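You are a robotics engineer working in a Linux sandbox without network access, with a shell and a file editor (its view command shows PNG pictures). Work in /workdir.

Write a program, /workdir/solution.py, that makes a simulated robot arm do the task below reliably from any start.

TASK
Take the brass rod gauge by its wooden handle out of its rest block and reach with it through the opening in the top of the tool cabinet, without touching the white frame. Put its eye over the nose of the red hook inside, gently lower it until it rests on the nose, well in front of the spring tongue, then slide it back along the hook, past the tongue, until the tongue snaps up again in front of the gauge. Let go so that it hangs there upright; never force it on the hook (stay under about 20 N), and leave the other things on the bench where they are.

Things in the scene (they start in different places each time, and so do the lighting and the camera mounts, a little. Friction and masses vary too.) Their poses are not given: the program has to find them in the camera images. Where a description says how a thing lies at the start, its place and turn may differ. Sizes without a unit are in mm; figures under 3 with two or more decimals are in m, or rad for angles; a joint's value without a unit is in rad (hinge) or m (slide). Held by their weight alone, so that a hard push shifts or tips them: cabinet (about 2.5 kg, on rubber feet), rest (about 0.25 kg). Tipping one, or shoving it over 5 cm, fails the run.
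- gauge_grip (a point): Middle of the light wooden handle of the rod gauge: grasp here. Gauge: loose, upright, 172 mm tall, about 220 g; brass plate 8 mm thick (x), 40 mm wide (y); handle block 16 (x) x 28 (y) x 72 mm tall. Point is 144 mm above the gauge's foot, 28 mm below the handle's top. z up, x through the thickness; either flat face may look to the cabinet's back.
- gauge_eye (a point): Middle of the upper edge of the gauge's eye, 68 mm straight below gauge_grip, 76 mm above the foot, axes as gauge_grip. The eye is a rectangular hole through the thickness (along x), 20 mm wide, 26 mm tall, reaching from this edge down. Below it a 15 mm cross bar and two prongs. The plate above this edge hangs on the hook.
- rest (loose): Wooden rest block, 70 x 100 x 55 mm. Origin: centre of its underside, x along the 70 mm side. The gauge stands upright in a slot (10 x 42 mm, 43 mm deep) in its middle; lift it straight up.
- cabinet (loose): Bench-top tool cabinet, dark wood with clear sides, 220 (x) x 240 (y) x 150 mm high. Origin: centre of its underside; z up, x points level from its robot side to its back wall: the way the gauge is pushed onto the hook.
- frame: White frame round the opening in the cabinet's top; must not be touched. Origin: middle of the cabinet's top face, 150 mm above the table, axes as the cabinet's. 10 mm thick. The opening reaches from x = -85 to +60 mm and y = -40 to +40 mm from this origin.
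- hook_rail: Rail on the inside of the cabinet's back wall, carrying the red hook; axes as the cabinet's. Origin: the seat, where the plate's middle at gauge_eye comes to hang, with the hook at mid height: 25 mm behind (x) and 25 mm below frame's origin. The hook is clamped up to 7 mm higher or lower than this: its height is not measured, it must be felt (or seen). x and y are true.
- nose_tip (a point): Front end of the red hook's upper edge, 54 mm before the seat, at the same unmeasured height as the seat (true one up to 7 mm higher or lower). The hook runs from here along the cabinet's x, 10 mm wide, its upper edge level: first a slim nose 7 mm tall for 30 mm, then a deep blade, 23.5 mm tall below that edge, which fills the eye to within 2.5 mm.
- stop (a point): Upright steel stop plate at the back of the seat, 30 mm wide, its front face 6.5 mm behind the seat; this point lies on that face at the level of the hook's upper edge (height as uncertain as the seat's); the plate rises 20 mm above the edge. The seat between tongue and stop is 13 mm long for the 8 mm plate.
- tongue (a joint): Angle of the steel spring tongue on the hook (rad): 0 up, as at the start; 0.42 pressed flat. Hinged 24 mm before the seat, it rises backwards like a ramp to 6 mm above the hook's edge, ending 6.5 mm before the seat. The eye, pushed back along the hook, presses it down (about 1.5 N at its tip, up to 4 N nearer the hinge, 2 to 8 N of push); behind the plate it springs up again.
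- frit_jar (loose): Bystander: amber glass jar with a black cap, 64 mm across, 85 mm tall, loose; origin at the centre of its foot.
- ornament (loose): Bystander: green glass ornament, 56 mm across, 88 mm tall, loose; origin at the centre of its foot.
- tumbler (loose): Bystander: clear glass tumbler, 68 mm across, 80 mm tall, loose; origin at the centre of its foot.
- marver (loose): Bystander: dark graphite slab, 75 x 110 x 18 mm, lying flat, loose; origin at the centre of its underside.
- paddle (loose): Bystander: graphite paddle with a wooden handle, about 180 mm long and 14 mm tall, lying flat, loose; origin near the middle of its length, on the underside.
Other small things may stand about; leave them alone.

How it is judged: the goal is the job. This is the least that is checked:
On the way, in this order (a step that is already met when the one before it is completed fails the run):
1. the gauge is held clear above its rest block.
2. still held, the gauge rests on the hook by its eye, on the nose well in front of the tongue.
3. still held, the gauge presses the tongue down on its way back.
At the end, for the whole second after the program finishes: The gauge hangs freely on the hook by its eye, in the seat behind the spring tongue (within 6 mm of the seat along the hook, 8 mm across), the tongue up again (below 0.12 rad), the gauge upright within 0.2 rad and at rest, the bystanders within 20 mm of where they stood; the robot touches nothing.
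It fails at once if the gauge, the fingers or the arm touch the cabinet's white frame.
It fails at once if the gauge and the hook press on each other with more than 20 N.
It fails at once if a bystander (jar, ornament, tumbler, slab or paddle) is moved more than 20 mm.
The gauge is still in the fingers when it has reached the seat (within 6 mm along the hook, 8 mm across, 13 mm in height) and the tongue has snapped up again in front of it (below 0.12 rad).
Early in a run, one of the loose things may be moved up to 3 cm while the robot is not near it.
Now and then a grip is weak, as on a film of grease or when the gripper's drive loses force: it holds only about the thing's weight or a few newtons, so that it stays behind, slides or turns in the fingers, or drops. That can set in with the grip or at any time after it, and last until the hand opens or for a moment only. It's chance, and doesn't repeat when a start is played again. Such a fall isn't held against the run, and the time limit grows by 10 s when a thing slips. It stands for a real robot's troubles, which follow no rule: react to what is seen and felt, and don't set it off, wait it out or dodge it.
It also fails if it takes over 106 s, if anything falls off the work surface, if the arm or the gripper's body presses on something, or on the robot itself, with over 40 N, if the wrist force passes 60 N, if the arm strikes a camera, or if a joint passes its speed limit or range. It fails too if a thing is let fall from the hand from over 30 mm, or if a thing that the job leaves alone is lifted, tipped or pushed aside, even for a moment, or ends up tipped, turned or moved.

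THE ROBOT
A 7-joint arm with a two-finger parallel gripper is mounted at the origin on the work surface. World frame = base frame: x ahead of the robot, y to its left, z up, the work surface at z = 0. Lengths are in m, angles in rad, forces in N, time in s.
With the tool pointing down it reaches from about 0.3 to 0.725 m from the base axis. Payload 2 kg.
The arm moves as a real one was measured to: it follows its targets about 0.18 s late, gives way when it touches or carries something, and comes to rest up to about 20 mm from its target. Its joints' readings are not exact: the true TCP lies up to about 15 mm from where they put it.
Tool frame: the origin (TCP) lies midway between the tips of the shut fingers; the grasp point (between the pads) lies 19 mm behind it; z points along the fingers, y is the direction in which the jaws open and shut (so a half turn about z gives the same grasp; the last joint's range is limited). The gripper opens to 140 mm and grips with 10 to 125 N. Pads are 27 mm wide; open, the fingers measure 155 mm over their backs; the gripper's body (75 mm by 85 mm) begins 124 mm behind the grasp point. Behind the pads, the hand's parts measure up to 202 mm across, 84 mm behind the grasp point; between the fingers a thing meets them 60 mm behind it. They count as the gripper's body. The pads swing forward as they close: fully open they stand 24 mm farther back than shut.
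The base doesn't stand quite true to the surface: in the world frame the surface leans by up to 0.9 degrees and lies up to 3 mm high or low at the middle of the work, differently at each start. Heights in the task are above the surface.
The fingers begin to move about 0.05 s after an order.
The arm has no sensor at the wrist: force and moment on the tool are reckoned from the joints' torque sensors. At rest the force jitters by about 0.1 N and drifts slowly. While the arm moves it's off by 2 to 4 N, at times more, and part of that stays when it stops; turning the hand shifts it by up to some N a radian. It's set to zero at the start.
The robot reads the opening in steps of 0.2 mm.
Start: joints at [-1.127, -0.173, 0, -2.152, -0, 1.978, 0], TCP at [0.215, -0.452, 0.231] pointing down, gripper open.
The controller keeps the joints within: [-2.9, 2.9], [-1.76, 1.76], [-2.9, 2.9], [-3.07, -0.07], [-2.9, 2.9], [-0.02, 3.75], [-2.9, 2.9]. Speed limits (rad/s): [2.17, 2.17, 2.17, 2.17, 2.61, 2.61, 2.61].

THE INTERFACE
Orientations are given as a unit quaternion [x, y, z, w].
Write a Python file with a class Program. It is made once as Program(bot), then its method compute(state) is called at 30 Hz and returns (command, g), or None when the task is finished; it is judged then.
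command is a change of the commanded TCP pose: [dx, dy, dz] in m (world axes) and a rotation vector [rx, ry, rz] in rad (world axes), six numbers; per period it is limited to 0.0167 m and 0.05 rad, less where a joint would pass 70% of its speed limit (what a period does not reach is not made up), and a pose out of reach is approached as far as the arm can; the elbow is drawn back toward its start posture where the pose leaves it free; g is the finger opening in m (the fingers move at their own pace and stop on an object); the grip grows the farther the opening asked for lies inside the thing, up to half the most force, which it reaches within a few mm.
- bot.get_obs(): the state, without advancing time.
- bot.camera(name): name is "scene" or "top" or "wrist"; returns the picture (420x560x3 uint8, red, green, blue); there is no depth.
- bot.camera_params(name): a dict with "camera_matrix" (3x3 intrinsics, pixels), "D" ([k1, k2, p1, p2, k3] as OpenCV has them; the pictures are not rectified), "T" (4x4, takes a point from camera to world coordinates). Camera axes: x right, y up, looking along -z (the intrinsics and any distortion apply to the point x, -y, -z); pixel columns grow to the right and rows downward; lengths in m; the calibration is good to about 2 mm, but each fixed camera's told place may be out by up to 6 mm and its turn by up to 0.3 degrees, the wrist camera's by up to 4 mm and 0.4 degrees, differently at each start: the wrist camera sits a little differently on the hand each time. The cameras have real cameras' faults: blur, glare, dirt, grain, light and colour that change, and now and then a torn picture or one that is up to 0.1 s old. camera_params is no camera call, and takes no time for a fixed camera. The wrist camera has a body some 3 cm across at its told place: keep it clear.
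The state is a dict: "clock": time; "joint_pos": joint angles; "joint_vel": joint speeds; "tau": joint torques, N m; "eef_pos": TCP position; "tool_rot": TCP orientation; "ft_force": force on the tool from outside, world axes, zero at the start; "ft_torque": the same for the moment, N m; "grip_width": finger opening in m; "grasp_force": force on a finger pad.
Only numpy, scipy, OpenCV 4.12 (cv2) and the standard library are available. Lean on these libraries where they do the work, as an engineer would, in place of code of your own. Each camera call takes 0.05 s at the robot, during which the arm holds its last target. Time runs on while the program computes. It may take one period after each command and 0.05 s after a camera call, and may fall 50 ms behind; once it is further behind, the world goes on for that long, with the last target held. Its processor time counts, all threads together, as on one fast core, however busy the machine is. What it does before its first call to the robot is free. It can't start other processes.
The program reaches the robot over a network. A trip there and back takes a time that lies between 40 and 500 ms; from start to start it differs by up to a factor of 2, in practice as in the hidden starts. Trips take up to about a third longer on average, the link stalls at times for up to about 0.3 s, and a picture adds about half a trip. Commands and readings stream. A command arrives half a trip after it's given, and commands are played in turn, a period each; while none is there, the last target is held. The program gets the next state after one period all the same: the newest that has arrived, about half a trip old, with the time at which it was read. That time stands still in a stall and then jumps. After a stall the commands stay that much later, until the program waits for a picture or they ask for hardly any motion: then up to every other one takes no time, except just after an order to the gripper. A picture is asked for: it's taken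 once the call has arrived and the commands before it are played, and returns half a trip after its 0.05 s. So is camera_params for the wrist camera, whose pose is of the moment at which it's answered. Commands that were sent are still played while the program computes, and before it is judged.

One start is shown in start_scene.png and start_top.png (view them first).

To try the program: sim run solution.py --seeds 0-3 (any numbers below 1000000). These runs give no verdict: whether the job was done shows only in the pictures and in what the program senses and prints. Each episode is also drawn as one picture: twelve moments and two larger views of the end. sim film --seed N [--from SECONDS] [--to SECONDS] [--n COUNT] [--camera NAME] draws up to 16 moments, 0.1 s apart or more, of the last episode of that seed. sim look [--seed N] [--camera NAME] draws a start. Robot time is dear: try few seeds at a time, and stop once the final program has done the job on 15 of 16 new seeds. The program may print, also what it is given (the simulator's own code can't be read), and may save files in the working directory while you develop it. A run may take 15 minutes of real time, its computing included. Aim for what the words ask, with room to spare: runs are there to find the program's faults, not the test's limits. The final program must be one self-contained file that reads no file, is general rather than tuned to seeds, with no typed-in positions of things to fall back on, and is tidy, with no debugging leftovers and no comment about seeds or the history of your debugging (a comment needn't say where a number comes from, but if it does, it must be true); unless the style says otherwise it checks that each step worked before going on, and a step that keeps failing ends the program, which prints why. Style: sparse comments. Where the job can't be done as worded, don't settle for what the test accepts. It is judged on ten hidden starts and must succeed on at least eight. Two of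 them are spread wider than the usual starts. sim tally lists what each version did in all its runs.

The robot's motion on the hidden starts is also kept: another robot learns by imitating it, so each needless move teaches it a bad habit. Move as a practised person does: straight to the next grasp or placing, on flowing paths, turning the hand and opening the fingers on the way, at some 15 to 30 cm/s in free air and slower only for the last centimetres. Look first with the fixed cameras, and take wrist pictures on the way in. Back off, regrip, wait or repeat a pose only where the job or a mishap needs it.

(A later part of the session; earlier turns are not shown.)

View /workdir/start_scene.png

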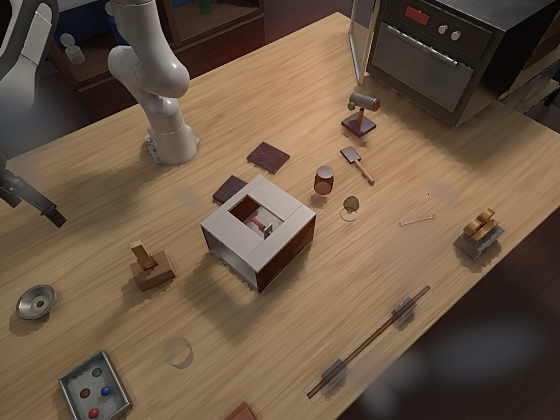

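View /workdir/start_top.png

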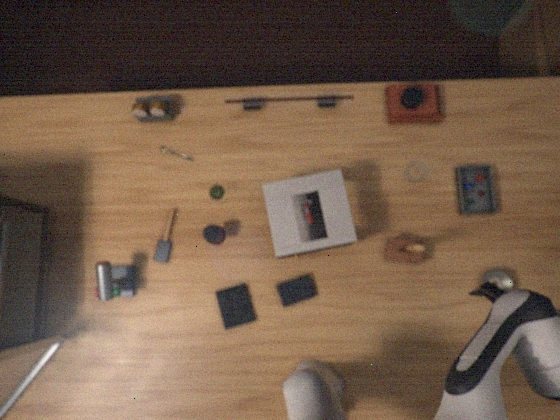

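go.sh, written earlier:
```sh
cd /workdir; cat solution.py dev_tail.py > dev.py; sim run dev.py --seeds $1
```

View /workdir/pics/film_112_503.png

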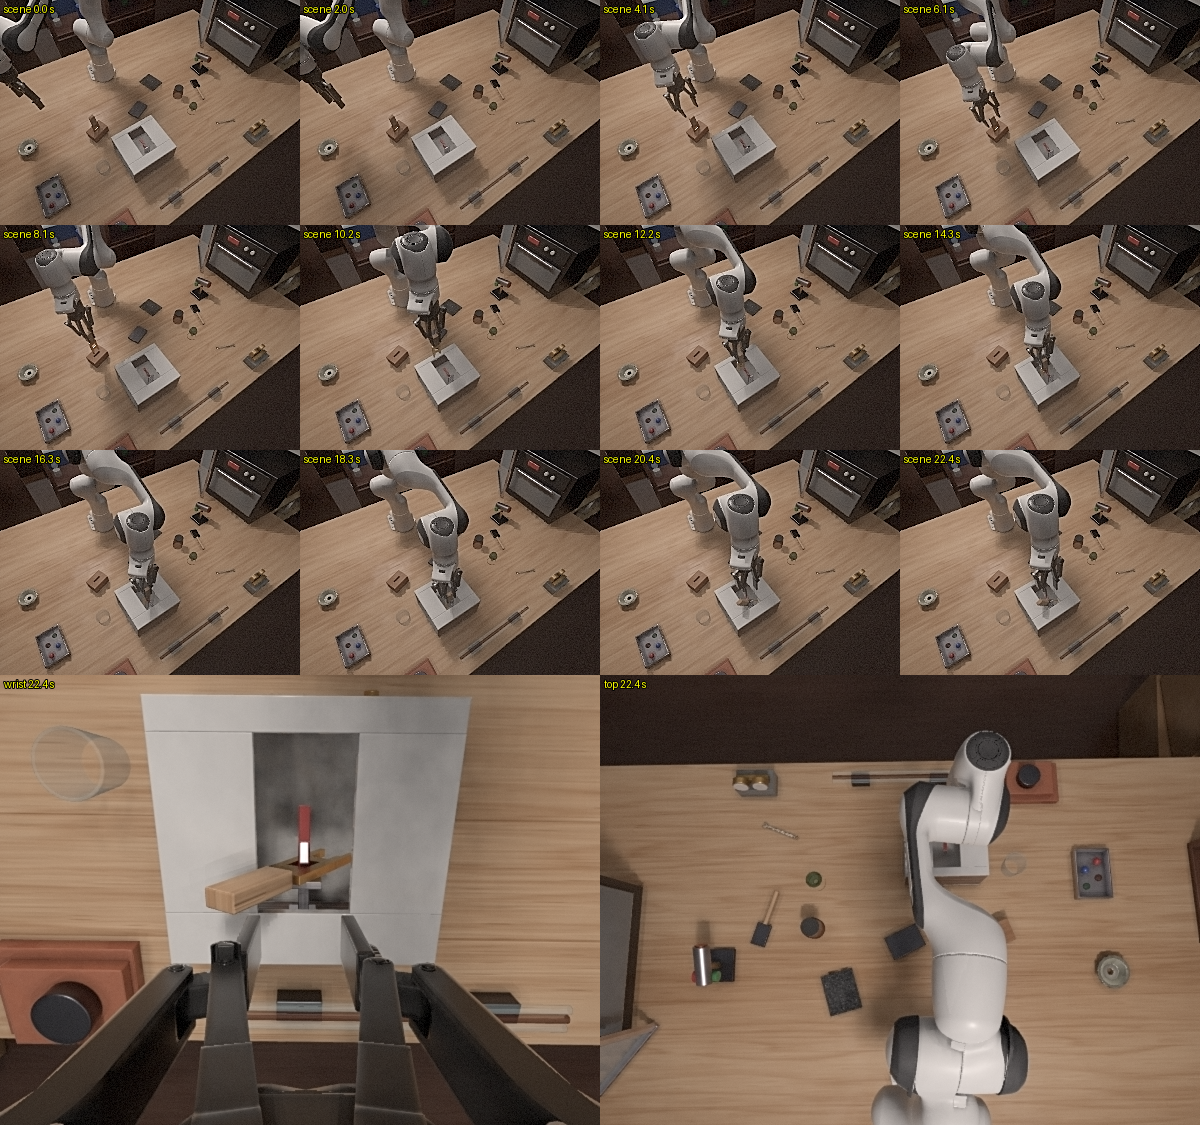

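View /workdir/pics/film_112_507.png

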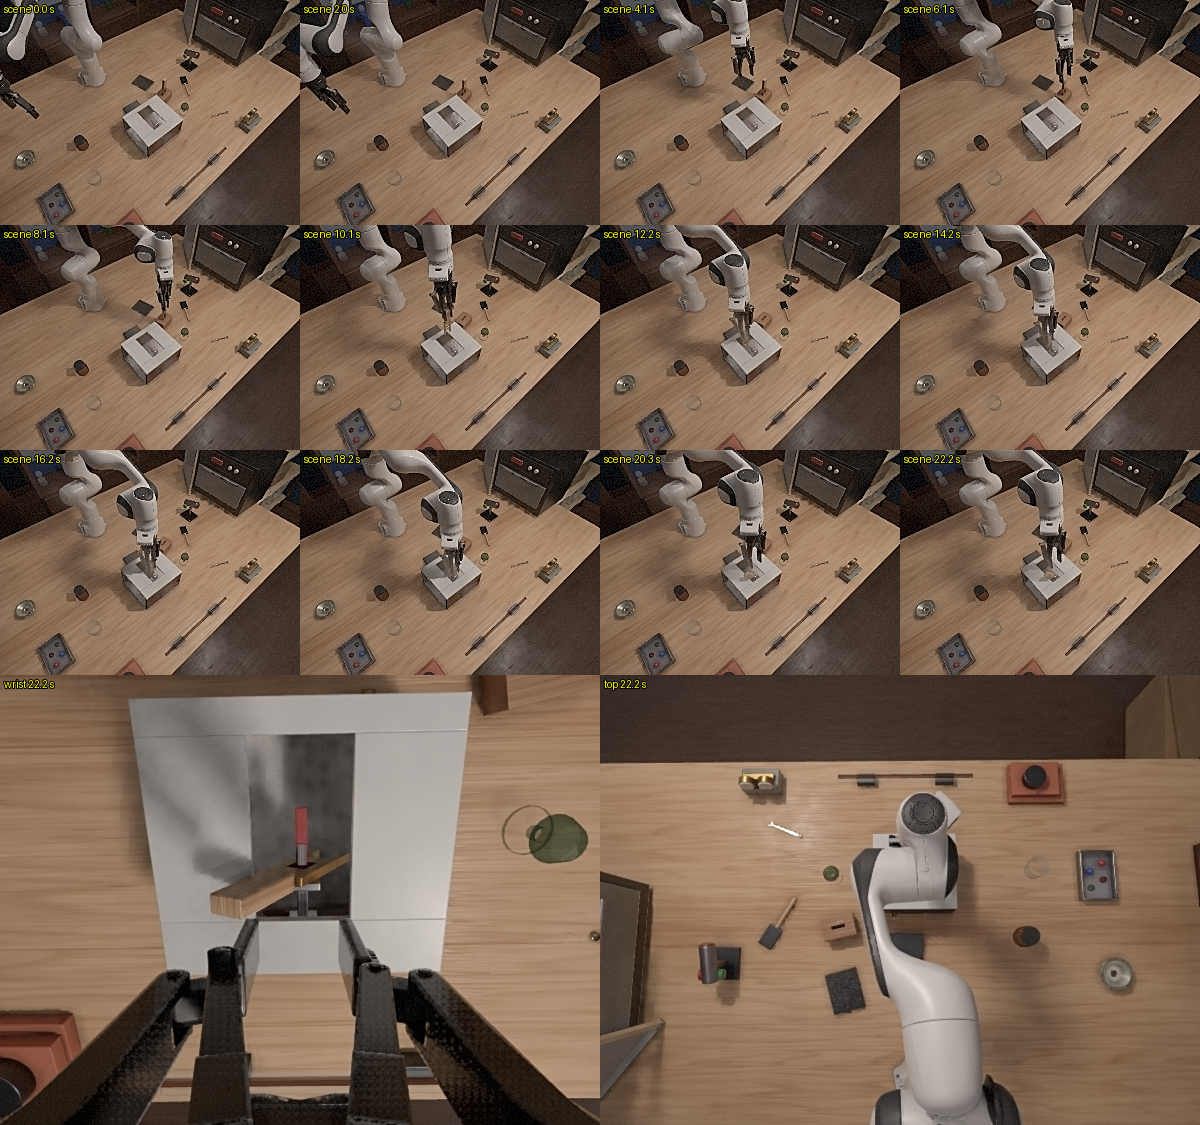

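```bash
cd /workdir && cat sol_notes.py
```

```bash
cd /workdir && cat go.sh dev_tail.py dbg.py; bash go.sh 503,507
```

```text
"""Hang the rod gauge on the hook inside the tool cabinet.

Things are found by fitting edge models to the pictures: roughly with the fixed cameras, finely with
the wrist camera. The job is a generator that sets a reference pose for the hand once per period.
"""
import functools
import itertools
from collections import deque

import cv2
import numpy as np
from scipy.spatial.transform import Rotation as Rot

cv2.setNumThreads(1)
MM = 1e-3
DT = 1 / 30
X, Y, UP = np.eye(3)
NOWHERE = np.zeros((0, 3))
inv = np.linalg.inv


# ---------------------------------------------------------------- geometry

def pose(p=(0, 0, 0), rotvec=(0, 0, 0)):
    T = np.eye(4)
    T[:3, :3] = Rot.from_rotvec(rotvec).as_matrix()
    T[:3, 3] = p
    return T


def apply(T, pts):
    return np.asarray(pts) @ T[:3, :3].T + T[:3, 3]


def between(A, B):
    """Shift and turn, in world axes, that lead from pose A to pose B."""
    return np.r_[B[:3, 3] - A[:3, 3], Rot.from_matrix(B[:3, :3] @ A[:3, :3].T).as_rotvec()]


def moved(T, twist):
    return pose(T[:3, 3] + twist[:3], twist[3:]) @ pose(-T[:3, 3]) @ T


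def levelled(T):
    return pose(T[:3, 3], UP * np.arctan2(T[1, 0], T[0, 0]))


def raised(T, dz):
    return pose(UP * dz) @ T


# ---------------------------------------------------------------- models (edges and boxes in mm)

def box_edges(*boxes):
    """Edges of boxes given as (x0, x1, y0, y1, z0, z1)."""
    return [(a, b) for box in boxes
            for a, b in itertools.combinations(itertools.product(box[0:2], box[2:4], box[4:6]), 2)
            if np.not_equal(a, b).sum() == 1]


def chain(*pts):
    return list(zip(pts, pts[1:]))


def rectangle(x0, x1, y0, y1, z):
    return chain((x0, y0, z), (x1, y0, z), (x1, y1, z), (x0, y1, z), (x0, y0, z))


class Model:
    """Straight edges cut into short pieces, and the solid boxes that can hide edges."""

    def __init__(self, edges=(), boxes=(), step=10):
        pts, halves = [], []
        for a, b in np.array(edges, float):
            n = max(1, round(np.linalg.norm(b - a) / step))
            pts += [a + (b - a) * (i + 0.5) / n for i in range(n)]
            halves += [(b - a) / n / 2] * n
        self.pts, self.halves = np.array(pts) * MM, np.array(halves) * MM
        self.boxes = np.sort(np.array(boxes, float).reshape(-1, 3, 2)) * MM

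    def hides(self, T, eye, pts):
        eye = (eye - T[:3, 3]) @ T[:3, :3]
        ray = ((pts - T[:3, 3]) @ T[:3, :3] - eye + 1e-9)[:, None]
        t0 = (self.boxes[:, :, 0] + 0.1 * MM - eye) / ray
        t1 = (self.boxes[:, :, 1] - 0.1 * MM - eye) / ray
        enter, leave = np.minimum(t0, t1).max(2), np.maximum(t0, t1).min(2)
        return ((enter < leave) & (enter < 1) & (leave > 0)).any(1)


# The gauge's origin is the middle of the eye's upper edge.
HANDLE = (-8, 8, -14, 14, 24, 96)
PLATE_EDGES = [e for x in (-4, 4) for s in (-1, 1) for e in (
    chain((x, s * 14, 24), (x, s * 20, 24), (x, s * 20, -76), (x, s * 13, -76), (x, s * 13, -58))
    + chain((x, 0, 0), (x, s * 10, 0), (x, s * 10, -26), (x, 0, -26)) + chain((x, 0, -41), (x, s * 7, -41)))]
GAUGE = Model(box_edges(HANDLE) + PLATE_EDGES,
              [HANDLE, (-4, 4, -20, 20, 0, 24), (-4, 4, -20, 20, -41, -26), (-4, 4, -20, -10, -58, 0),
               (-4, 4, 10, 20, -58, 0), (-4, 4, -20, -13, -76, 0), (-4, 4, 13, 20, -76, 0)], 6)
GRIP_Z = 0.068

# The stand is the rest block with the gauge in it; its origin is the block's.
GAUGE_IN_REST = pose(UP * 0.088)
REST_BOX = (-35, 35, -50, 50, 0, 55)
STAND_BOXES = [REST_BOX, (-4, 4, -20, 20, 12, 112), (-8, 8, -14, 14, 112, 184)]
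REST = Model(boxes=[REST_BOX])
STAND, STAND_COARSE = (Model(box_edges(*STAND_BOXES), STAND_BOXES, step) for step in (10, 25))
UPRIGHT = Model(box_edges(*STAND_BOXES[1:]), STAND_BOXES)

# The cabinet's origin is the middle of its top face.
FRAME_EDGES = rectangle(-110, 110, -120, 120, 0) + rectangle(-85, 60, -40, 40, 0)
OPENING = Model(rectangle(-85, 60, -40, 40, 0))
FRAME_COARSE = Model(FRAME_EDGES, step=45)
FRAME = Model(FRAME_EDGES + rectangle(-85, 60, -40, 40, -10),
              [(-110, -85, -120, 120, -10, 0), (60, 110, -120, 120, -10, 0),
               (-110, 110, -120, -40, -10, 0), (-110, 110, 40, 120, -10, 0)], 10)
# The stop plate's top and the line where the hook meets it, with the hook's upper edge at height 0.
STOP = Model([((x, -y, z), (x, y, z)) for x, y, z in ((31.5, 13, 20), (37.5, 13, 20), (31.5, 4, 0))], step=3)
LID = Model(boxes=[(-110, 110, -120, 120, -1, 0)])
CABINET = Model(boxes=[(-110, 110, -120, 120, -150, 0)])
CABINET_HEIGHT = 0.150
HOOK_Z, ENTRY_X, TIP_X, NOSE_X, SEAT_X = -0.025, -0.052, -0.029, -0.019, 0.025
EYE_PLAY = 0.0095  # room above and below the nose when it is in the middle of the eye

OPEN, AJAR, PAD_DEPTH = 0.070, 0.046, 0.019
# The hand leans a little towards the base: it reaches farther and its camera sees more of the eye.
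GRIP = pose(UP * GRIP_Z, (0, -0.12, 0)) @ pose(-UP * PAD_DEPTH, (np.pi, 0, 0))
PADS = Model([e for y in (-36, 36) for e in chain((-11, y, -4.5), (13, y, -4.5), (13, y, -40))], step=5)


def fingers(width):
    y = width / MM / 2
    return Model(boxes=[(-38, 38, -45, 45, -215, -176)] + [box for s in (-1, 1) for box in (
        (-14, 14, s * (y + 1.5), s * (y + 11), -70, 0), (-20, 20, s * (y + 2), s * (y + 25), -140, -58),
        (-20, 20, s * min(y - 2, 22), s * (y + 25), -180, -105),
        (-16, 16, s * (y + 20), s * (y + 55), -150, -72))])


# ---------------------------------------------------------------- vision

class View:
    """An undistorted picture, its camera, and the things known to stand in the way."""

    def __init__(self, image, params, T):
        self.image = cv2.undistort(image, params["camera_matrix"], params["D"]).astype(np.float32)
        self.K = params["camera_matrix"]
        self.screens = []
        self.place(T)

    def place(self, T):
        self.eye = T[:3, 3]
        self.P = self.K @ np.diag([1.0, -1, -1]) @ inv(T)[:3]

    def project(self, pts):
        h = pts @ self.P[:, :3].T + self.P[:, 3]
        return h[..., :2] / h[..., 2:]

    def sample(self, uv):
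        flat = uv.reshape(len(uv), -1, 2).astype(np.float32)
        colours = cv2.remap(self.image, flat, None, cv2.INTER_LINEAR, borderMode=cv2.BORDER_REPLICATE)
        return colours.reshape(*uv.shape[:-1], 3)

    @functools.cached_property
    def grain(self):
        """Local edge direction as a complex number of twice its angle, near 1 in size on a clear edge."""
        log = np.log(cv2.GaussianBlur(self.image, (0, 0), 1.0) + 15)
        gx, gy = (cv2.Sobel(log, cv2.CV_32F, *d, scale=1 / 8) for d in ((1, 0), (0, 1)))
        xx, xy, yy = (cv2.GaussianBlur(cv2.transform(g, np.full((1, 3), 1 / 3)), (0, 0), 1.0)
                      for g in (gx * gx, gx * gy, gy * gy))
        floor = 0.006 ** 2 + 1.5 * cv2.blur(np.minimum(xx + yy, 0.025 ** 2), (41, 41))  # lower in haze
        parts = [part / (xx + yy + floor) for part in (xx - yy, 2 * xy)]
        real, imag = (part - cv2.blur(part, (41, 41)) for part in parts)  # takes out the wood's grain
        return np.pad((real + 1j * imag)[4:-4, 4:-4], 4)

    def pieces(self, model, T, screens):
        """The visible edge pieces: their middles in the model and in the picture, and their half lengths."""
        pts = apply(T, model.pts)
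        uv = self.project(pts)
        half = self.project(apply(T, model.pts + model.halves)) - uv
        seen = (np.hypot(*half.T) > 0.5) & (uv > 6).all(1) & (uv < np.array(self.image.shape[1::-1]) - 6).all(1)
        for solid, place in ((model, T), *self.screens, *screens):
            seen &= ~solid.hides(place, self.eye, pts)
        return model.pts[seen], uv[seen], half[seen]


def grid(reach, cell, axes=np.eye(3)[:2]):
    line = np.arange(-reach, reach + cell / 2, cell)
    return np.stack(np.meshgrid(line, line), -1).reshape(-1, 2) @ axes


def turned(T, degrees, axis=UP, pivot=0.0):
    """T turned by each angle about one of its own axes, through a point at height `pivot`."""
    return [T @ pose(UP * pivot, np.radians(d) * axis) @ pose(UP * -pivot) for d in degrees]


def search(view, model, poses, shifts, screens=()):
    """Try every pose with every shift. Returns the one whose edges line up best with the picture's, and its score."""
    offsets = (view.P[:, :3] @ shifts.T).astype(np.float32)[:, :, None]
    rows, cols = view.grain.shape
    best = poses[0], -1.0
    for T in poses:
        pts, _, half = view.pieces(model, T, screens)
        if len(pts) < 8:
            continue
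        h = offsets + (view.P[:, :3] @ apply(T, pts).T + view.P[:, 3:]).astype(np.float32)[:, None]
        u, v = (h[:2] / h[2] + 0.5).astype(np.int32)
        along = half[:, 0] - 1j * half[:, 1]
        weights = (-along ** 2 / abs(along) / abs(along).sum()).astype(np.complex64)
        score = (view.grain.take(v.clip(0, rows - 1) * cols + u.clip(0, cols - 1)) @ weights).real
        if score.max() > best[1]:
            best = pose(shifts[score.argmax()]) @ T, float(score.max())
    return best


def nearest_edges(view, uv, half, reach):
    """For each piece: its normal, the distance in pixels to the likeliest edge, and a weight for that edge."""
    normal = half[:, ::-1] * (1, -1) / np.hypot(*half.T)[:, None]
    steps = np.arange(-reach - 2, reach + 2.1, 0.5)
    strip = view.sample(uv[:, None, None] + half[:, None, None] * np.linspace(-0.75, 0.75, 5)[:, None, None]
                        + normal[:, None, None] * steps[:, None]).mean(1)
    slope = strip[:, 4:] + strip[:, 3:-1] - strip[:, 1:-3] - strip[:, :-4]
    contrast = np.sqrt(((slope / (strip.mean(1, keepdims=True) + 15)) ** 2).mean(2)) / 2
    steps, left, mid, right = steps[3:-3], contrast[:, :-2], contrast[:, 1:-1], contrast[:, 2:]
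    merit = ((mid > left) & (mid >= right)) * mid / (mid + 0.15) * np.exp(-(steps / reach) ** 2)
    best = np.arange(len(uv)), merit.argmax(1)
    a, b, c = left[best], mid[best], right[best]
    distance = steps[best[1]] + 0.25 * np.clip((c - a) / (2 * b - a - c + 1e-9), -1, 1)
    return normal, distance, (merit[best] > 0) * b ** 2 / (b ** 2 + 0.05 ** 2)


def fit(view, model, T0, sigma, reaches=(4, 3, 2), screens=()):
    """Pull the model's edges onto the picture's, with a prior spread `sigma` on the six pose parameters.
    Returns the pose and the share of the edges that were found."""
    sigma, x = np.asarray(sigma, float), np.zeros(6)
    for reach in reaches:
        pts, uv, half = view.pieces(model, T0 @ pose(x[:3], x[3:]), screens)
        if len(pts) < 8:
            return T0, 0.0
        normal, r, w = nearest_edges(view, uv, half, reach)
        length = np.hypot(*half.T)
        J = np.stack([((view.project(apply(T0 @ pose(y[:3], y[3:]), pts)) - uv) * normal).sum(1) / 1e-5
                      for y in x + 1e-5 * np.eye(6)], 1)
        dx, scale = np.zeros(6), max(0.7, reach / 4)
        for _ in range(6):
            weighted = J.T * w * np.minimum(1, length / 2.5) / (scale ** 2 + (r - J @ dx) ** 2)
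            dx = np.linalg.solve(weighted @ J + np.diag(sigma ** -2), weighted @ r - x / sigma ** 2)
        x += dx
    return T0 @ pose(x[:3], x[3:]), np.average(w * np.exp(-(r - J @ dx) ** 2), weights=length)


def survey(scene, top, coarse, fine, mark, z, yaws, allowed=lambda T: True):
    """Look for a thing all over the arm's reach in the scene picture. Candidates are judged by
    the whole model in both pictures and by `mark`, the part that tells the thing from others like it."""
    tiles = [pose((x, y, z)) for x in np.arange(0.25, 0.8, 0.1) for y in np.arange(-0.6, 0.61, 0.1)
             if 0.28 < np.hypot(x, y) < 0.78]
    shifts = grid(0.05, 0.005)
    found = sorted((search(scene, coarse, turned(T, yaws), shifts) for T in tiles), key=lambda c: -c[1])
    best = None, 0.0
    for T in [T for T, _ in found if allowed(T)][:6]:
        T = levelled(fit(scene, fine, T, (0.02, 0.02, 1e-4, 1e-4, 1e-4, 0.1))[0])
        near = grid(0.002, 0.002)
        score = (0.4 * search(scene, fine, [T], near)[1] + 0.35 * search(scene, mark, [T], near)[1]
                 + 0.25 * search(top, fine, [T], grid(0.015, 0.003))[1])
        if score > best[1]:
            best = T, score
    return best


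def silhouette(view, model, T):
    mask = np.zeros(view.image.shape[:2], np.uint8)
    for box in model.boxes:
        corners = view.project(apply(T, list(itertools.product(*box))))
        cv2.fillConvexPoly(mask, cv2.convexHull((corners * 8).astype(np.int32)), 1, shift=3)
    return mask


def gauge_colour(view, cabinet, gauge):
    """Over the cabinet's top: +1 where the picture is as yellow as the gauge, -1 where it is grey. Elsewhere 0."""
    yellow = cv2.transform(np.log(cv2.GaussianBlur(view.image, (0, 0), 1.0) + 10), np.array([[0.3, 0.7, -1.0]]))
    top = silhouette(view, LID, cabinet) > 0
    around = cv2.dilate(silhouette(view, GAUGE, gauge), np.ones((41, 15), np.uint8)) > 0
    grey, full = np.percentile(yellow[around], (15, 75))
    return np.clip((yellow - grey) / max(0.3 * (full - grey), 0.04) - 1.3, -1, 1) * top


def locate_gauge(view, cabinet, expected, hook_z=None):
    """The gauge where it is expected or, if that fits clearly worse, where a slip has left it: slid and turned
    between the pads or, given the hook's height, anywhere along the hook. Returns its pose and a score."""
    if hook_z is None:
        sigma = (0.002, 0.002, 0.0008, 0.01, 0.015, 0.02)
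        starts = turned(expected, np.arange(-6, 30, 1.5), Y, GRIP_Z)
        shifts = [expected[:3, :3] @ (dx, 0, dz) for dx in (-1, 0, 1) for dz in np.arange(-42, 7, 1.5)]
    else:
        sigma = (0.003, 0.003, 0.001, 0.02, 0.025, 0.03)
        x, y, z = (inv(cabinet) @ expected)[:3, 3]
        expected = raised(expected, hook_z - z)
        starts = turned(cabinet @ pose((x, y, hook_z)), np.arange(-9, 42, 1.5), Y)
        shifts = [cabinet[:3, :3] @ (dx, dy, 0) for dx in np.arange(-52, 16, 0.8) for dy in (-3, -1.5, 0, 1.5, 3)]
    shifts = np.array(shifts) * MM
    colour = gauge_colour(view, cabinet, expected)
    area = silhouette(view, GAUGE, expected).sum()

    def judge(T):
        T, quality = fit(view, GAUGE, T, sigma)
        return T, quality + 0.6 * cv2.sumElems(colour * silhouette(view, GAUGE, T))[0] / area

    best, score = judge(expected)
    bar = score + 0.07
    for pair in zip(starts[::2], starts[1::2]):
        T, merit = judge(search(view, GAUGE, pair, shifts)[0])
        if merit > bar:
            best, score, bar = T, merit, merit
    return best, score


def hook_height(view, cabinet):
    """Height of the hook's upper edge, from the bright top of the stop plate in the scene picture."""
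    cabinet, _ = fit(view, FRAME, cabinet, (0.01, 0.01, 0.005, 0.01, 0.01, 0.05), (2, 2))
    heights = HOOK_Z + np.arange(-8, 8.1, 0.5) * MM
    pts = np.stack(np.meshgrid(np.array([29.5, 34.5, 39.5]) * MM, np.linspace(-12, 12, 9) * MM, heights + 0.020,
                               indexing="ij"), -1)
    front, ridge, back = view.sample(view.project(apply(cabinet, pts)))[..., 1:].mean((1, 3))
< truncated lines 321-506 >
...n it was taken."""
        image = self.bot.camera("wrist")
        self.arm.read(self.bot.get_obs())
        hand = moved(self.arm.hand, -0.06 * self.arm.velocity)
        view = View(image, self.wrist, hand @ self.mount)
        if not self.centred and abs(self.arm.state["grip_width"] - OPEN) < 0.002:
            self.centre_camera(view, hand)
        view.screens = [(fingers(self.arm.state["grip_width"]), hand)]
        return view, hand

    def centre_camera(self, view, hand):
        """Correct the wrist camera's sideways place on the hand by where it sees the open pads."""
        seen, _ = search(view, PADS, [hand], grid(0.007, 0.0005, hand[:3, :2].T))
        seen, quality = fit(view, PADS, seen, (0.002, 0.002, 1e-4, 1e-4, 1e-4, 1e-4), (2, 2))
        self.note('pads', inv(hand) @ seen, quality)
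        if quality > 0.25:
            self.mount[1, 3] -= (inv(hand) @ seen)[1, 3]
            view.place(hand @ self.mount)
            self.centred = True

    def look_around(self):
        for enough in (0.3, 0.25, 0.2, 0.2):
            scene, top = self.fixed_view("scene"), self.fixed_view("top")
            cabinet, score = survey(scene, top, FRAME_COARSE, FRAME, OPENING, CABINET_HEIGHT, range(-49, 50, 7))
            self.note('survey cab', cabinet, score)
            if score < 0.5:
                continue
            self.hook_z = hook_height(scene, cabinet)
            scene.screens = top.screens = [(CABINET, cabinet)]
            stand, score = survey(scene, top, STAND_COARSE, STAND, UPRIGHT, 0, range(-84, 91, 12),
                                  lambda T: (abs(apply(inv(cabinet), T[:3, 3])[:2]) > 0.14).any())
            self.note('survey stand', stand, score, self.hook_z * 1e3)
            if score > enough:
                self.cabinet, self.stand = cabinet, stand
                return
        raise Failure("the fixed cameras do not show the cabinet and the gauge in its rest")

    def see_stand(self, reach):
        """Update the poses of the rest and of the gauge in it from a wrist picture."""
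        for _ in range(3):
            view, hand = self.wrist_view()
            starts = [T for P in turned(self.stand, (-6, -3, 0, 3, 6)) for T in turned(P, (-1.5, 0, 1.5), X, 0.055)]
            T, _ = search(view, STAND, starts, grid(reach, 0.002))
            starts = [T for P in turned(T, (-1.5, 0, 1.5), X, 0.055) for T in turned(P, (-1.5, 0, 1.5), Y, 0.055)]
            T, quality = max((fit(view, STAND, P, (0.01, 0.01, 0.01, 0.02, 0.02, 0.1)) for P in starts),
                             key=lambda c: c[1])
            gauge, gauge_quality = fit(view, GAUGE, T @ GAUGE_IN_REST, (0.001, 0.001, 0.0003, 0.01, 0.005, 0.01),
                                       (3, 2), [(REST, T)])
            self.note('stand', T, quality, inv(T) @ gauge, gauge_quality)
            if quality > 0.3 and gauge_quality > 0.2:
                self.stand, self.gauge = T, gauge
                return hand
        raise Failure("the wrist camera does not find the gauge in its rest")

    def see_cabinet(self, reach):
        """Update the poses of the cabinet and of the gauge from a wrist picture."""
        for _ in range(3):
            view, hand = self.wrist_view()
            expected = hand @ inv(self.grip) if self.holding else self.gauge
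            screens = [(GAUGE, expected)]
            T, _ = search(view, FRAME, turned(self.cabinet, (-4, -2, 0, 2, 4)), grid(reach, 0.003), screens)
            T, quality = fit(view, FRAME, T, (0.01, 0.01, 0.01, 0.015, 0.015, 0.1), (8, 6, 4, 3, 2), screens)
            gauge, score = locate_gauge(view, T, expected, self.hook_z if self.on_hook else None)
            self.note('cab', T, score, quality, 'eye', inv(T) @ gauge, 'change', inv(expected) @ gauge)
            if quality > 0.33 and score > (0.45 if self.holding else 0.55):
                self.cabinet, self.gauge = T, gauge
                if self.holding:
                    self.grip = inv(gauge) @ hand
                view.screens.append((GAUGE, gauge))
                return view
        raise Failure("the wrist camera does not find the gauge and the cabinet's frame")

    def see_hook(self, view):
        heights = np.outer(np.arange(-9, 9.1, 0.5) * MM, self.cabinet[:3, 2])
        stop, score = search(view, STOP, [self.cabinet @ pose(UP * HOOK_Z)], heights)
        self.note('hook', (inv(self.cabinet) @ stop)[2, 3] * 1e3, score)
        if score > 0.45:
            self.hook_z = (self.hook_z + (inv(self.cabinet) @ stop)[2, 3]) / 2

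    # ---- steps

    def approach(self):
        """Bring the open fingers down round the handle."""
        self.opening = OPEN
        above = raised(self.stand @ GAUGE_IN_REST @ GRIP, 0.085)
        midway = moved(self.arm.ref, between(self.arm.ref, above) / 2)
        midway[:2, 3] *= max(1.0, 0.35 / np.hypot(*midway[:2, 3]))  # keep off the arm's base
        yield from self.move((midway, 0.28), (above, 0.28), blend=0.8)
        yield from self.settle(0.02)
        self.see_stand(0.06)
        grasp = after_descent(self.gauge, 0.085) @ GRIP
        yield from self.move((raised(grasp, 0.065), 0.16), (raised(grasp, 0.015), 0.16), (grasp, 0.07))

    def grasp(self):
        """Check that the pads are round the handle and close them; returns whether the grip is firm."""
        for _ in range(4):
            yield from self.settle(0.004)
            hand = self.see_stand(0.012)
            miss = between(hand, self.gauge @ GRIP)[:3] @ self.gauge[:3, :3]
            self.note('miss', miss * 1e3)
            if (abs(miss) < (0.005, 0.003, 0.006)).all():
                return (yield from self.close(self.gauge))
            yield from self.move((self.gauge @ GRIP, 0.04), blend=0.3)
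        raise Failure("the hand does not come to rest round the handle")

    def carry(self):
        """Lift the gauge and take it over the opening; returns False, back at the rest, if the grip fails at once."""
        arm = self.arm
        start = arm.ref
        arm.force = UP * GAUGE_WEIGHT
        over = self.hand_at(ENTRY_X, 0.125)
        way = between(start, over)
        run_up = (np.linalg.norm((self.cabinet - start)[:2, 3]) - 0.22) / np.linalg.norm(way[:2])
        crest = moved(start, way * np.clip(run_up, 0, 0.6))
        crest[2, 3] = over[2, 3]
        legs = (raised(start, 0.040), 0.12), (raised(start, 0.105), 0.22), (crest, 0.26), (over, 0.26)
        if (yield from self.move(*legs, blend=0.7, until=lambda: self.weak() and arm.ref[2, 3] < start[2, 3] + 0.035)):
            arm.force = np.zeros(3)
            yield from self.move((start, 0.08), blend=0.3)
            yield from self.settle(0.006)
            return False
        yield from self.settle(0.02)
        return True

    def fetch(self):
        surveyed = self.stand
        yield from self.approach()
        # The wrist camera's disagreement with the fixed cameras largely carries over to the cabinet.
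        self.cabinet = pose(np.clip((self.stand - surveyed)[:3, 3], -0.015, 0.015)) @ self.cabinet
        for _ in range(4):
            try:
                if (yield from self.grasp()) and (yield from self.carry()):
                    return
                self.note('REGRIP in rest')
                yield from self.open(OPEN)
            except Dropped:
                if np.linalg.norm((self.arm.hand - self.stand)[:2, 3]) > 0.06:
                    raise
                self.note('DROPPED at rest')
                yield from self.open(OPEN)
                yield from self.approach()
        raise Failure("the grip on the gauge keeps failing")

    def enter(self):
        self.see_cabinet(0.081)
        self.cabinet = after_descent(self.cabinet, 0.14)
        z = self.hook_z + EYE_PLAY
        yield from self.move((self.hand_at(ENTRY_X, 0.103), 0.15), (self.hand_at(ENTRY_X, z + 0.02), 0.17),
                             (self.hand_at(ENTRY_X, z), 0.08), blend=0.6)
        yield from self.settle(0.006)
        self.see_hook(self.see_cabinet(0.015))

    def thread(self):
        """Put the eye over the nose; if the nose meets the plate, back off and try at another height."""
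        arm = self.arm
        for offset in (0, 0.006, -0.006, 0.012):
            z = self.hook_z + EYE_PLAY + offset
            legs = [(self.hand_at(ENTRY_X + 0.008, z), 0.04), (self.hand_at(NOSE_X, z), 0.04)]
            if (abs(self.eye()[1:] - (0, z)) > (0.003, 0.006)).any():
                yield from self.move(legs.pop(0), blend=0.3)
                yield from self.settle(0.003, 1.0)
            base = self.felt()
            blocked = yield from self.move(*legs, blend=0.3, until=lambda: base[0] - self.felt()[0] > 7)
            if not blocked:
                yield from self.wait(lambda: self.eye()[0] > NOSE_X - 0.003, 1.0)
            self.note('threaded', self.eye() * 1e3, self.felt() - base, blocked)
            if self.eye()[0] > TIP_X + 0.004:
                return
            yield from self.move((self.hand_at(ENTRY_X, z), 0.05), blend=0.3)
            yield from self.settle(0.005)
            self.see_cabinet(0.009)
        raise Failure("the eye does not go over the nose")

    def lower(self):
        """Let the eye down onto the hook; returns True if the hook was felt to carry it."""
        arm = self.arm
        base = self.felt()
        top = arm.ref[2, 3]
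        recent = deque(maxlen=4)

        def resting():
            recent.append((self.felt()[2] - base[2], -arm.velocity[2]))
            rise, sinking = np.median(recent, axis=0)
            return rise > 8 or (rise > 3 and sinking < 0.004 and arm.ref[2, 3] < top - 0.012)

        def sliding():
            return self.weak() and self.eye()[2] < self.hook_z - 0.002

        arm.yielding = UP[None]
        x = max(NOSE_X, self.eye()[0] - 0.004)
        stopped = yield from self.move((self.hand_at(x, self.hook_z - 0.018), 0.018), blend=0.2,
                                       until=lambda: resting() or sliding())
        if not stopped:
            stopped = yield from self.wait(resting, 0.5)
        touched = stopped and not self.weak()
        self.note('touch', self.eye() * 1e3, self.felt() - base, touched, self.hook_z * 1e3)
        if touched:
            self.hook_z = self.eye()[2]
        return touched

    def straighten(self):
        """Turn the gauge upright about its eye; returns whether there was any need."""
        tilted = inv(self.cabinet) @ self.arm.hand @ inv(self.grip)
        if tilted[2, 2] > np.cos(0.06):
            return False
        x = np.clip(tilted[0, 3], NOSE_X, SEAT_X)
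        halfway = self.cabinet @ pose((x, 0, self.hook_z), Rot.from_matrix(tilted[:3, :3]).as_rotvec() / 2) @ self.grip
        yield from self.move((halfway, 0.05), (self.hand_at(x, self.hook_z), 0.05), blend=0.7)
        yield from self.settle(0.004, 1.0)
        return True

    def slide(self):
        """Push the eye back along the hook, bearing lightly on it, until the stop plate halts it."""
        arm = self.arm
        ahead = self.cabinet[:3, 0]
        yield from self.straighten()
        arm.yielding = np.array([UP, ahead])
        base = self.felt()
        x, push = self.eye()[0], 0.0
        track = deque(maxlen=8)
        for n in range(round(6 / DT)):
            x = min(x + 0.026 * DT * min(1, n / 5), SEAT_X + 0.006)
            push = np.clip(push + 0.5 * DT * (arm.lag()[:3] @ ahead) / MM, 0, 8)
            arm.ref, arm.force = self.hand_at(x, self.hook_z), ahead * push - UP
            yield from self.tick()
            track.append(self.eye()[0])
            halted = n > 24 and track[-1] > SEAT_X - 0.001 and track[-1] - track[0] < 0.5 * MM
            if n % 6 == 0: self.note('  slide', x * 1e3, self.eye() * 1e3, self.felt() - base, push)
            if halted or self.weak() or np.linalg.norm(self.felt() - base) > 12:
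                break
        self.note('end', self.eye() * 1e3, self.felt() - base, push)
        arm.force = np.zeros(3)
        yield from self.move((self.hand_at(self.eye()[0], self.hook_z), 0.06), blend=0.15)

    def see_on_hook(self):
        """Look at the gauge on the hook; returns its place along the hook and its tilt."""
        self.see_cabinet(0.009)
        seen = inv(self.cabinet) @ self.gauge
        if seen[0, 3] < TIP_X + 0.002 or abs(seen[1, 3]) > 0.009:
            raise Failure("the gauge is not on the hook")
        return seen[0, 3], np.arccos(min(1.0, seen[2, 2]))

    def regrip(self):
        """Let the gauge hang on the hook and take it afresh."""
        for _ in range(3):  # let go while tilted, it would topple
            if not (self.holding and (yield from self.straighten())):
                break
            self.see_on_hook()
        self.arm.yielding = NOWHERE
        for _ in range(3):
            self.note('REGRIP on hook')
            if self.opening != AJAR:
                yield from self.open(AJAR)
                self.see_on_hook()
            shift = apply(self.gauge, UP * GRIP_Z) - apply(self.arm.ref, -UP * PAD_DEPTH)
            yield from self.move((pose(shift) @ self.arm.ref, 0.06))
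            yield from self.settle(0.003)
            if (yield from self.close(self.gauge)):
                self.arm.yielding = UP[None]
                return
        raise Failure("the grip on the gauge keeps failing")

    def release(self):
        """Let go and rise clear of the handle; returns whether the gauge hangs upright in the seat."""
        yield from self.open(AJAR)
        self.arm.yielding = NOWHERE
        yield from self.move((raised(self.arm.ref, 0.075), 0.16))
        yield from self.settle(0.02)
        x, tilt = self.see_on_hook()
        return x > SEAT_X - 0.002 and tilt < 0.12

    def hang(self):
        for attempt in range(5):
            try:
                if attempt == 0:
                    yield from self.thread()
                    self.on_hook = True
                    firm = yield from self.lower()
                if firm:
                    yield from self.slide()
            except Dropped:
                if self.eye()[0] < TIP_X:
                    raise
                self.on_hook, firm = True, False
                self.gauge = self.arm.hand @ inv(self.grip)
                yield from self.open(AJAR)
            reckoned = self.eye()
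            x, tilt = self.see_on_hook()
            slipped = not firm or self.weak() or tilt > 0.06 or np.linalg.norm(self.eye() - reckoned) > 0.005
            past_tongue = x > SEAT_X - (0.0015 if attempt else 0)
            if self.holding and past_tongue and tilt < 0.1 and (yield from self.release()):
                return
            if slipped or not self.holding or attempt > 1:
                yield from self.regrip()
            firm = True
        raise Failure("the gauge does not slide past the tongue into the seat")

    def run(self):
        self.look_around()
        yield from self.fetch()
        yield from self.enter()
        yield from self.hang()
        print("The gauge hangs in the seat.")
```

```text
cd /workdir; cat sol_notes.py dev_tail.py > dev.py; sim run dev.py --seeds $1


import pickle, os, time
np.set_printoptions(precision=1, suppress=True, linewidth=200)
def _sh(a):
    if isinstance(a, np.ndarray) and a.shape == (4, 4):
        return str(np.r_[a[:3, 3] * 1e3, Rot.from_matrix(a[:3, :3]).as_euler('xyz', degrees=True)])
    return '%.2f' % a if isinstance(a, (float, np.floating)) else str(a)
class _Bot:
    def __init__(s, bot, pics): s.b, s.pics = bot, pics; s.get_obs = bot.get_obs; s.camera_params = bot.camera_params
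    def camera(s, n):
        im = s.b.camera(n); s.pics.append(dict(n=n, im=im, obs=s.b.get_obs(), p=s.b.camera_params(n) if n != 'wrist' else s.prog.wrist,
            **{k: np.copy(getattr(s.prog, k)) for k in ('mount', 'cabinet', 'stand', 'grip', 'gauge', 'holding','on_hook','hook_z') if getattr(s.prog, k, None) is not None})); return im
_P = Program
class Program(_P):
    def __init__(s, bot):
        s.pics, s.log, s.notes = [], [], []
        b = _Bot(bot, s.pics); b.prog = s; s.wk = False
        super().__init__(b)
    def note(s, *a):
        s.notes.append((len(s.log), len(s.pics), a)); print('%.1f' % s.arm.state['clock'], *map(_sh, a))
    def compute(s, st):
        try: r = super().compute(st)
        except Exception:
            import traceback; print(traceback.format_exc()); r = None
        s.log.append((st, s.arm.ref, s.arm.sent, s.arm.bias.copy(), s.arm.lean.copy()))
        w = s.holding and st['grasp_force'] < 40
        if w != s.wk: s.wk = w; print('%.1f' % st['clock'], 'WEAK', w, st['grasp_force'], st['grip_width'])
        if r is None:
            key = '%d_%d' % tuple(s.pics[0]['p']['T'][:2, 3] * (1e4, -1e4)) + '_%d' % (time.time() % 1e5)
            pickle.dump((s.log, s.pics, s.notes), open('/workdir/r/%s.pkl' % key, 'wb')); print('saved', key)
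        return r
import pickle,glob
from solution import *
np.set_printoptions(precision=1,suppress=True,linewidth=200)
def sh(a): return np.r_[a[:3, 3] * 1e3, Rot.from_matrix(a[:3, :3]).as_euler('xyz', degrees=True)]
def load(k): return pickle.load(open(sorted(glob.glob('r/%s*'%k))[-1],'rb'))
def handof(o): return pose(o['eef_pos'],Rot.from_quat(o['tool_rot']).as_rotvec())
def view(p):
    if p['n']!='wrist': return View(p['im'],p['p'],p['p']['T'])
    h=handof(p['obs']);v=View(p['im'],p['p'],h@p['mount']);v.hand=h;v.screens=[(fingers(p['obs']['grip_width']),h)];return v
def draw(view, items, others=(), box=None, size=400, gain=None):
    pts=[view.pieces(m,T,others)[1] for m,T in items]
    if box is None:
        a=np.concatenate(pts);c=(a.min(0)+a.max(0))/2; r=(a.max(0)-a.min(0)).max()/2+12
    else: c=np.array(box[:2]); r=box[2]
    s=size/2/r
    M=np.array([[s,0,size/2-s*c[0]],[0,s,size/2-s*c[1]]])
    im=cv2.warpAffine(view.image[:,:,::-1].copy(),M,(size,size),flags=cv2.INTER_CUBIC)
    im=np.clip(im*(gain or 250/np.percentile(im,97)),0,255).astype(np.uint8)
    for uv,col in zip(pts,[(0,255,0),(255,255,0),(255,0,255),(0,255,255)]):
        for q in uv: cv2.circle(im,tuple(np.round((M@[*q,1])*16).astype(int)),20,col,-1,cv2.LINE_AA,4)
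    return im
def sheet(ims,n,fn):
    ims=list(ims)
    while len(ims)%n: ims.append(ims[0]*0)
    cv2.imwrite(fn,np.vstack([np.hstack(ims[i:i+n]) for i in range(0,len(ims),n)]))
seed 503: ran (23.71 s, 1.08 s of it while the program computed)
  peaks (forces smoothed over 0.04 s; joint_speed as a share of its limit): {'wrist_N': 4.99, 'joint_speed': 0.31}
  printed:
    0.1 survey cab [655.5 -80.2 150.    0.    0.    0.3] 0.81
    0.1 survey stand [ 408.5 -233.6    0.     0.     0.    19.6] 0.56 -18.50
    4.6 pads [ 1.1 -2.4  0.  -0.  -0.  -0. ] 0.55
    4.6 stand [ 412.6 -248.1    5.1   -2.    -0.6   18.8] 0.53 [-0.1  0.  88.   0.   0.   0.1] 0.65
    6.4 stand [ 414.3 -245.5    4.9   -2.2   -1.    19.1] 0.49 [-0.3 -0.  87.9 -0.   0.2  0.1] 0.55
    6.4 miss [-1.2  1.3  0.1]
    7.1 WEAK True 20.782951712608337 0.027507
    7.5 WEAK False 62.31449246406555 0.026469
    7.5 REGRIP in rest
    8.3 stand [ 414.3 -245.9    5.    -1.9   -0.8   19.2] 0.53 [-0.2 -0.3 87.9 -0.2  0.1 -0.1] 0.55
    8.3 miss [-0.4 -1.3 -1.1]
    11.9 cab [684.2 -90.4 163.1  -1.2  -1.9  -0.9] 1.12 0.80 eye [-72.1  -9.6 117.8   1.5   2.6   1.7] change [ 0.4 -0.8  0.2  0.2  0.7  0.1]
    14.1 cab [685.9 -85.5 162.9  -1.3  -2.2  -0.6] 1.10 0.69 eye [-53.1  -1.6 -10.4   0.2   0.3  -0.4] change [-0.1 -0.  -0.1  0.  -0.3 -0.1]
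    14.1 hook -23.00 0.73
    15.6 threaded [-21.6   1.  -11. ] [ 0.1 -0.4 -0.6] False
    17.0 touch [-16.5  -1.2 -20.1] [-1.6  0.5  4.2] True -20.75
    17.0   slide -16.55 [-16.3  -1.2 -20.2] [-0.2  0.   0.4] 0.00
    17.2   slide -13.08 [-15.   -1.5 -20.3] [-0.2 -0.7  2.6] 0.00
    17.4   slide -7.88 [-17.  -1. -20.] [ 1.  -0.4 -1.2] 0.00
    17.6   slide -2.68 [-16.6  -0.6 -20. ] [ 0.9 -0.5  0.2] 0.08
    17.8   slide 2.52 [-12.1  -0.2 -20.1] [ 0.9  0.8 -0.1] 0.07
    18.0   slide 7.72 [ -6.5   0.1 -20.2] [ 1.   0.3 -1.1] 0.09
    18.2   slide 12.92 [ -1.1   0.1 -20.3] [-0.6  0.2 -1. ] 0.09
    18.4   slide 18.12 [  0.2  -0.  -20.3] [-1.8  1.  -1.2] 0.10
    18.6   slide 23.32 [  5.4  -0.1 -20.1] [-0.6  0.6 -1. ] 0.14
    18.8   slide 28.52 [ 13.1  -0.1 -20.5] [ 1.   0.7 -2.1] 0.13
    19.0   slide 31.00 [ 19.9  -0.2 -20.6] [ 0.6 -0.1 -0.7] 0.15
    19.2   slide 31.00 [ 25.1  -0.3 -20.7] [ 0.2 -0.3 -0.8] 0.15
    19.4   slide 31.00 [ 27.7  -0.4 -20.7] [-0.5  0.5 -1.1] 0.15
    19.6 end [ 27.7  -0.4 -20.7] [-0.6  0.5 -1.1] 0.19
    20.1 cab [686.9 -83.9 161.3  -1.3  -1.8  -0.5] 1.01 0.74 eye [ 28.   -2.2 -19.9  -0.3  -0.5  -0.2] change [ 1.3 -0.1 -1.  -0.1 -0.2 -0.4]
    22.2 cab [687.  -85.8 161.5  -1.4  -1.9  -0.7] 1.02 0.75 eye [ 30.2  -2.  -19.7   1.2  -2.1  -0.8] change [ 2.3 -1.9  0.4  1.4 -1.7 -0.8]
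    The gauge hangs in the seat.
    saved 9833_2850_23237
seed 507: ran (22.52 s, 1.31 s of it while the program computed)
  peaks (forces smoothed over 0.04 s; joint_speed as a share of its limit): {'wrist_N': 5.4, 'joint_speed': 0.27}
  printed:
    0.1 survey cab [587.8  47.9 150.    0.    0.   -0.2] 0.78
    0.1 survey stand [438.7 266.8  -0.    0.    0.   13.4] 0.39 -32.50
    5.3 pads [ 3.6 -1.1  0.  -0.  -0.   0. ] 0.53
    5.3 stand [453.4 258.2   5.3  -0.9  -0.8  12.2] 0.50 [-0.4 -0.1 88.  -0.1  0.2  0.1] 0.64
    7.0 stand [451.3 260.9   5.9  -0.8  -0.6  12.2] 0.53 [-0.1  0.1 88.   0.   0.   0.2] 0.67
    7.0 miss [-0.6  0.3  0.9]
    10.5 cab [601.6  19.9 158.9  -1.1  -0.9  -1.1] 0.85 0.80 eye [-48.2  16.  122.8   0.6   0.    1.2] change [ 0.1 -0.1  0.3 -0.3 -0.7  0.4]
    12.6 cab [601.1  24.  158.   -1.5  -0.9  -1. ] 1.07 0.64 eye [-51.5   1.7 -21.9   0.6   0.5   0.2] change [ 0.   0.3 -0.1 -0.1  0.4  0.2]
    12.6 hook -33.50 0.82
    14.0 threaded [-21.8   0.3 -23. ] [-0.4  0.3 -1.9] False
    15.2 touch [-17.1   0.2 -31. ] [-0.7  0.4  4. ] True -33.00
    15.2   slide -17.08 [-16.9   0.2 -31. ] [-0.3 -0.2  0.1] 0.00
    15.4   slide -13.61 [-15.8   0.2 -31.1] [-0.4 -0.1  1.9] 0.00
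    15.7   slide -8.41 [-17.3   0.2 -30.9] [ 2.1 -1.8 -3.5] 0.00
    15.8   slide -3.21 [-16.1   0.1 -31. ] [ 0.8 -2.2 -2.3] 0.01
    16.1   slide 1.99 [-11.3  -0.1 -31.1] [-0.2 -1.2 -1. ] 0.02
    16.2   slide 7.19 [ -6.3  -0.3 -31.1] [ 0.7 -0.8 -1.9] 0.02
    16.4   slide 12.39 [ -1.   -0.4 -31.2] [-1.3  0.2 -0.7] 0.01
    16.6   slide 17.59 [  0.1  -0.5 -31.2] [-2.3  0.7 -0.3] 0.00
    16.8   slide 22.79 [  5.6  -0.7 -31.1] [ 0.4 -1.  -2. ] 0.00
    17.0   slide 27.99 [ 12.5  -0.9 -31.3] [-0.1 -0.4 -1.3] 0.02
    17.2   slide 31.00 [ 19.3  -1.  -31.4] [-0.6  0.4 -1.1] 0.01
    17.4   slide 31.00 [ 25.3  -1.  -31.5] [-0.6 -0.8 -2. ] 0.01
    17.6   slide 31.00 [ 27.3  -0.9 -31.5] [-1.4  0.1  0.3] 0.00
    17.7 end [ 27.3  -0.9 -31.5] [-1.4 -0.2  0.5] 0.01
    18.2 cab [601.4  24.8 156.9  -1.   -0.8  -0.9] 1.03 0.67 eye [ 27.1  -2.  -31.3  -0.8  -0.2  -0.6] change [ 0.1  0.1 -1.1 -0.  -0.1 -0.4]
    20.2 cab [601.7  23.1 157.2  -1.5  -0.8  -0.9] 0.54 0.69 eye [ 10.8  -0.3 -31.2   1.   -3.8   0.1] change [-15.9  -0.3   0.5   1.3  -3.6   0.7]
    20.6 cab [601.8  23.2 157.2  -1.5  -0.8  -0.9] 0.52 0.70 eye [ 30.3  -2.6 -31.    0.   -7.5  -0.8] change [ 3.6 -2.3  0.6  0.3 -7.3 -0.2]
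    21.0 cab [601.7  23.1 157.1  -1.4  -0.8  -0.9] 0.54 0.70 eye [ 10.5  -0.3 -31.1   1.1  -3.7   0.7] change [-16.2  -0.3   0.5   1.4  -3.5   1.2]
    Stopped: the wrist camera does not find the gauge and the cabinet's frame.
    saved 10027_3057_23235
seed 503 drawn, picture: /workdir/pics/film_114_503.png
seed 507 drawn, picture: /workdir/pics/film_114_507.png
2 run
```

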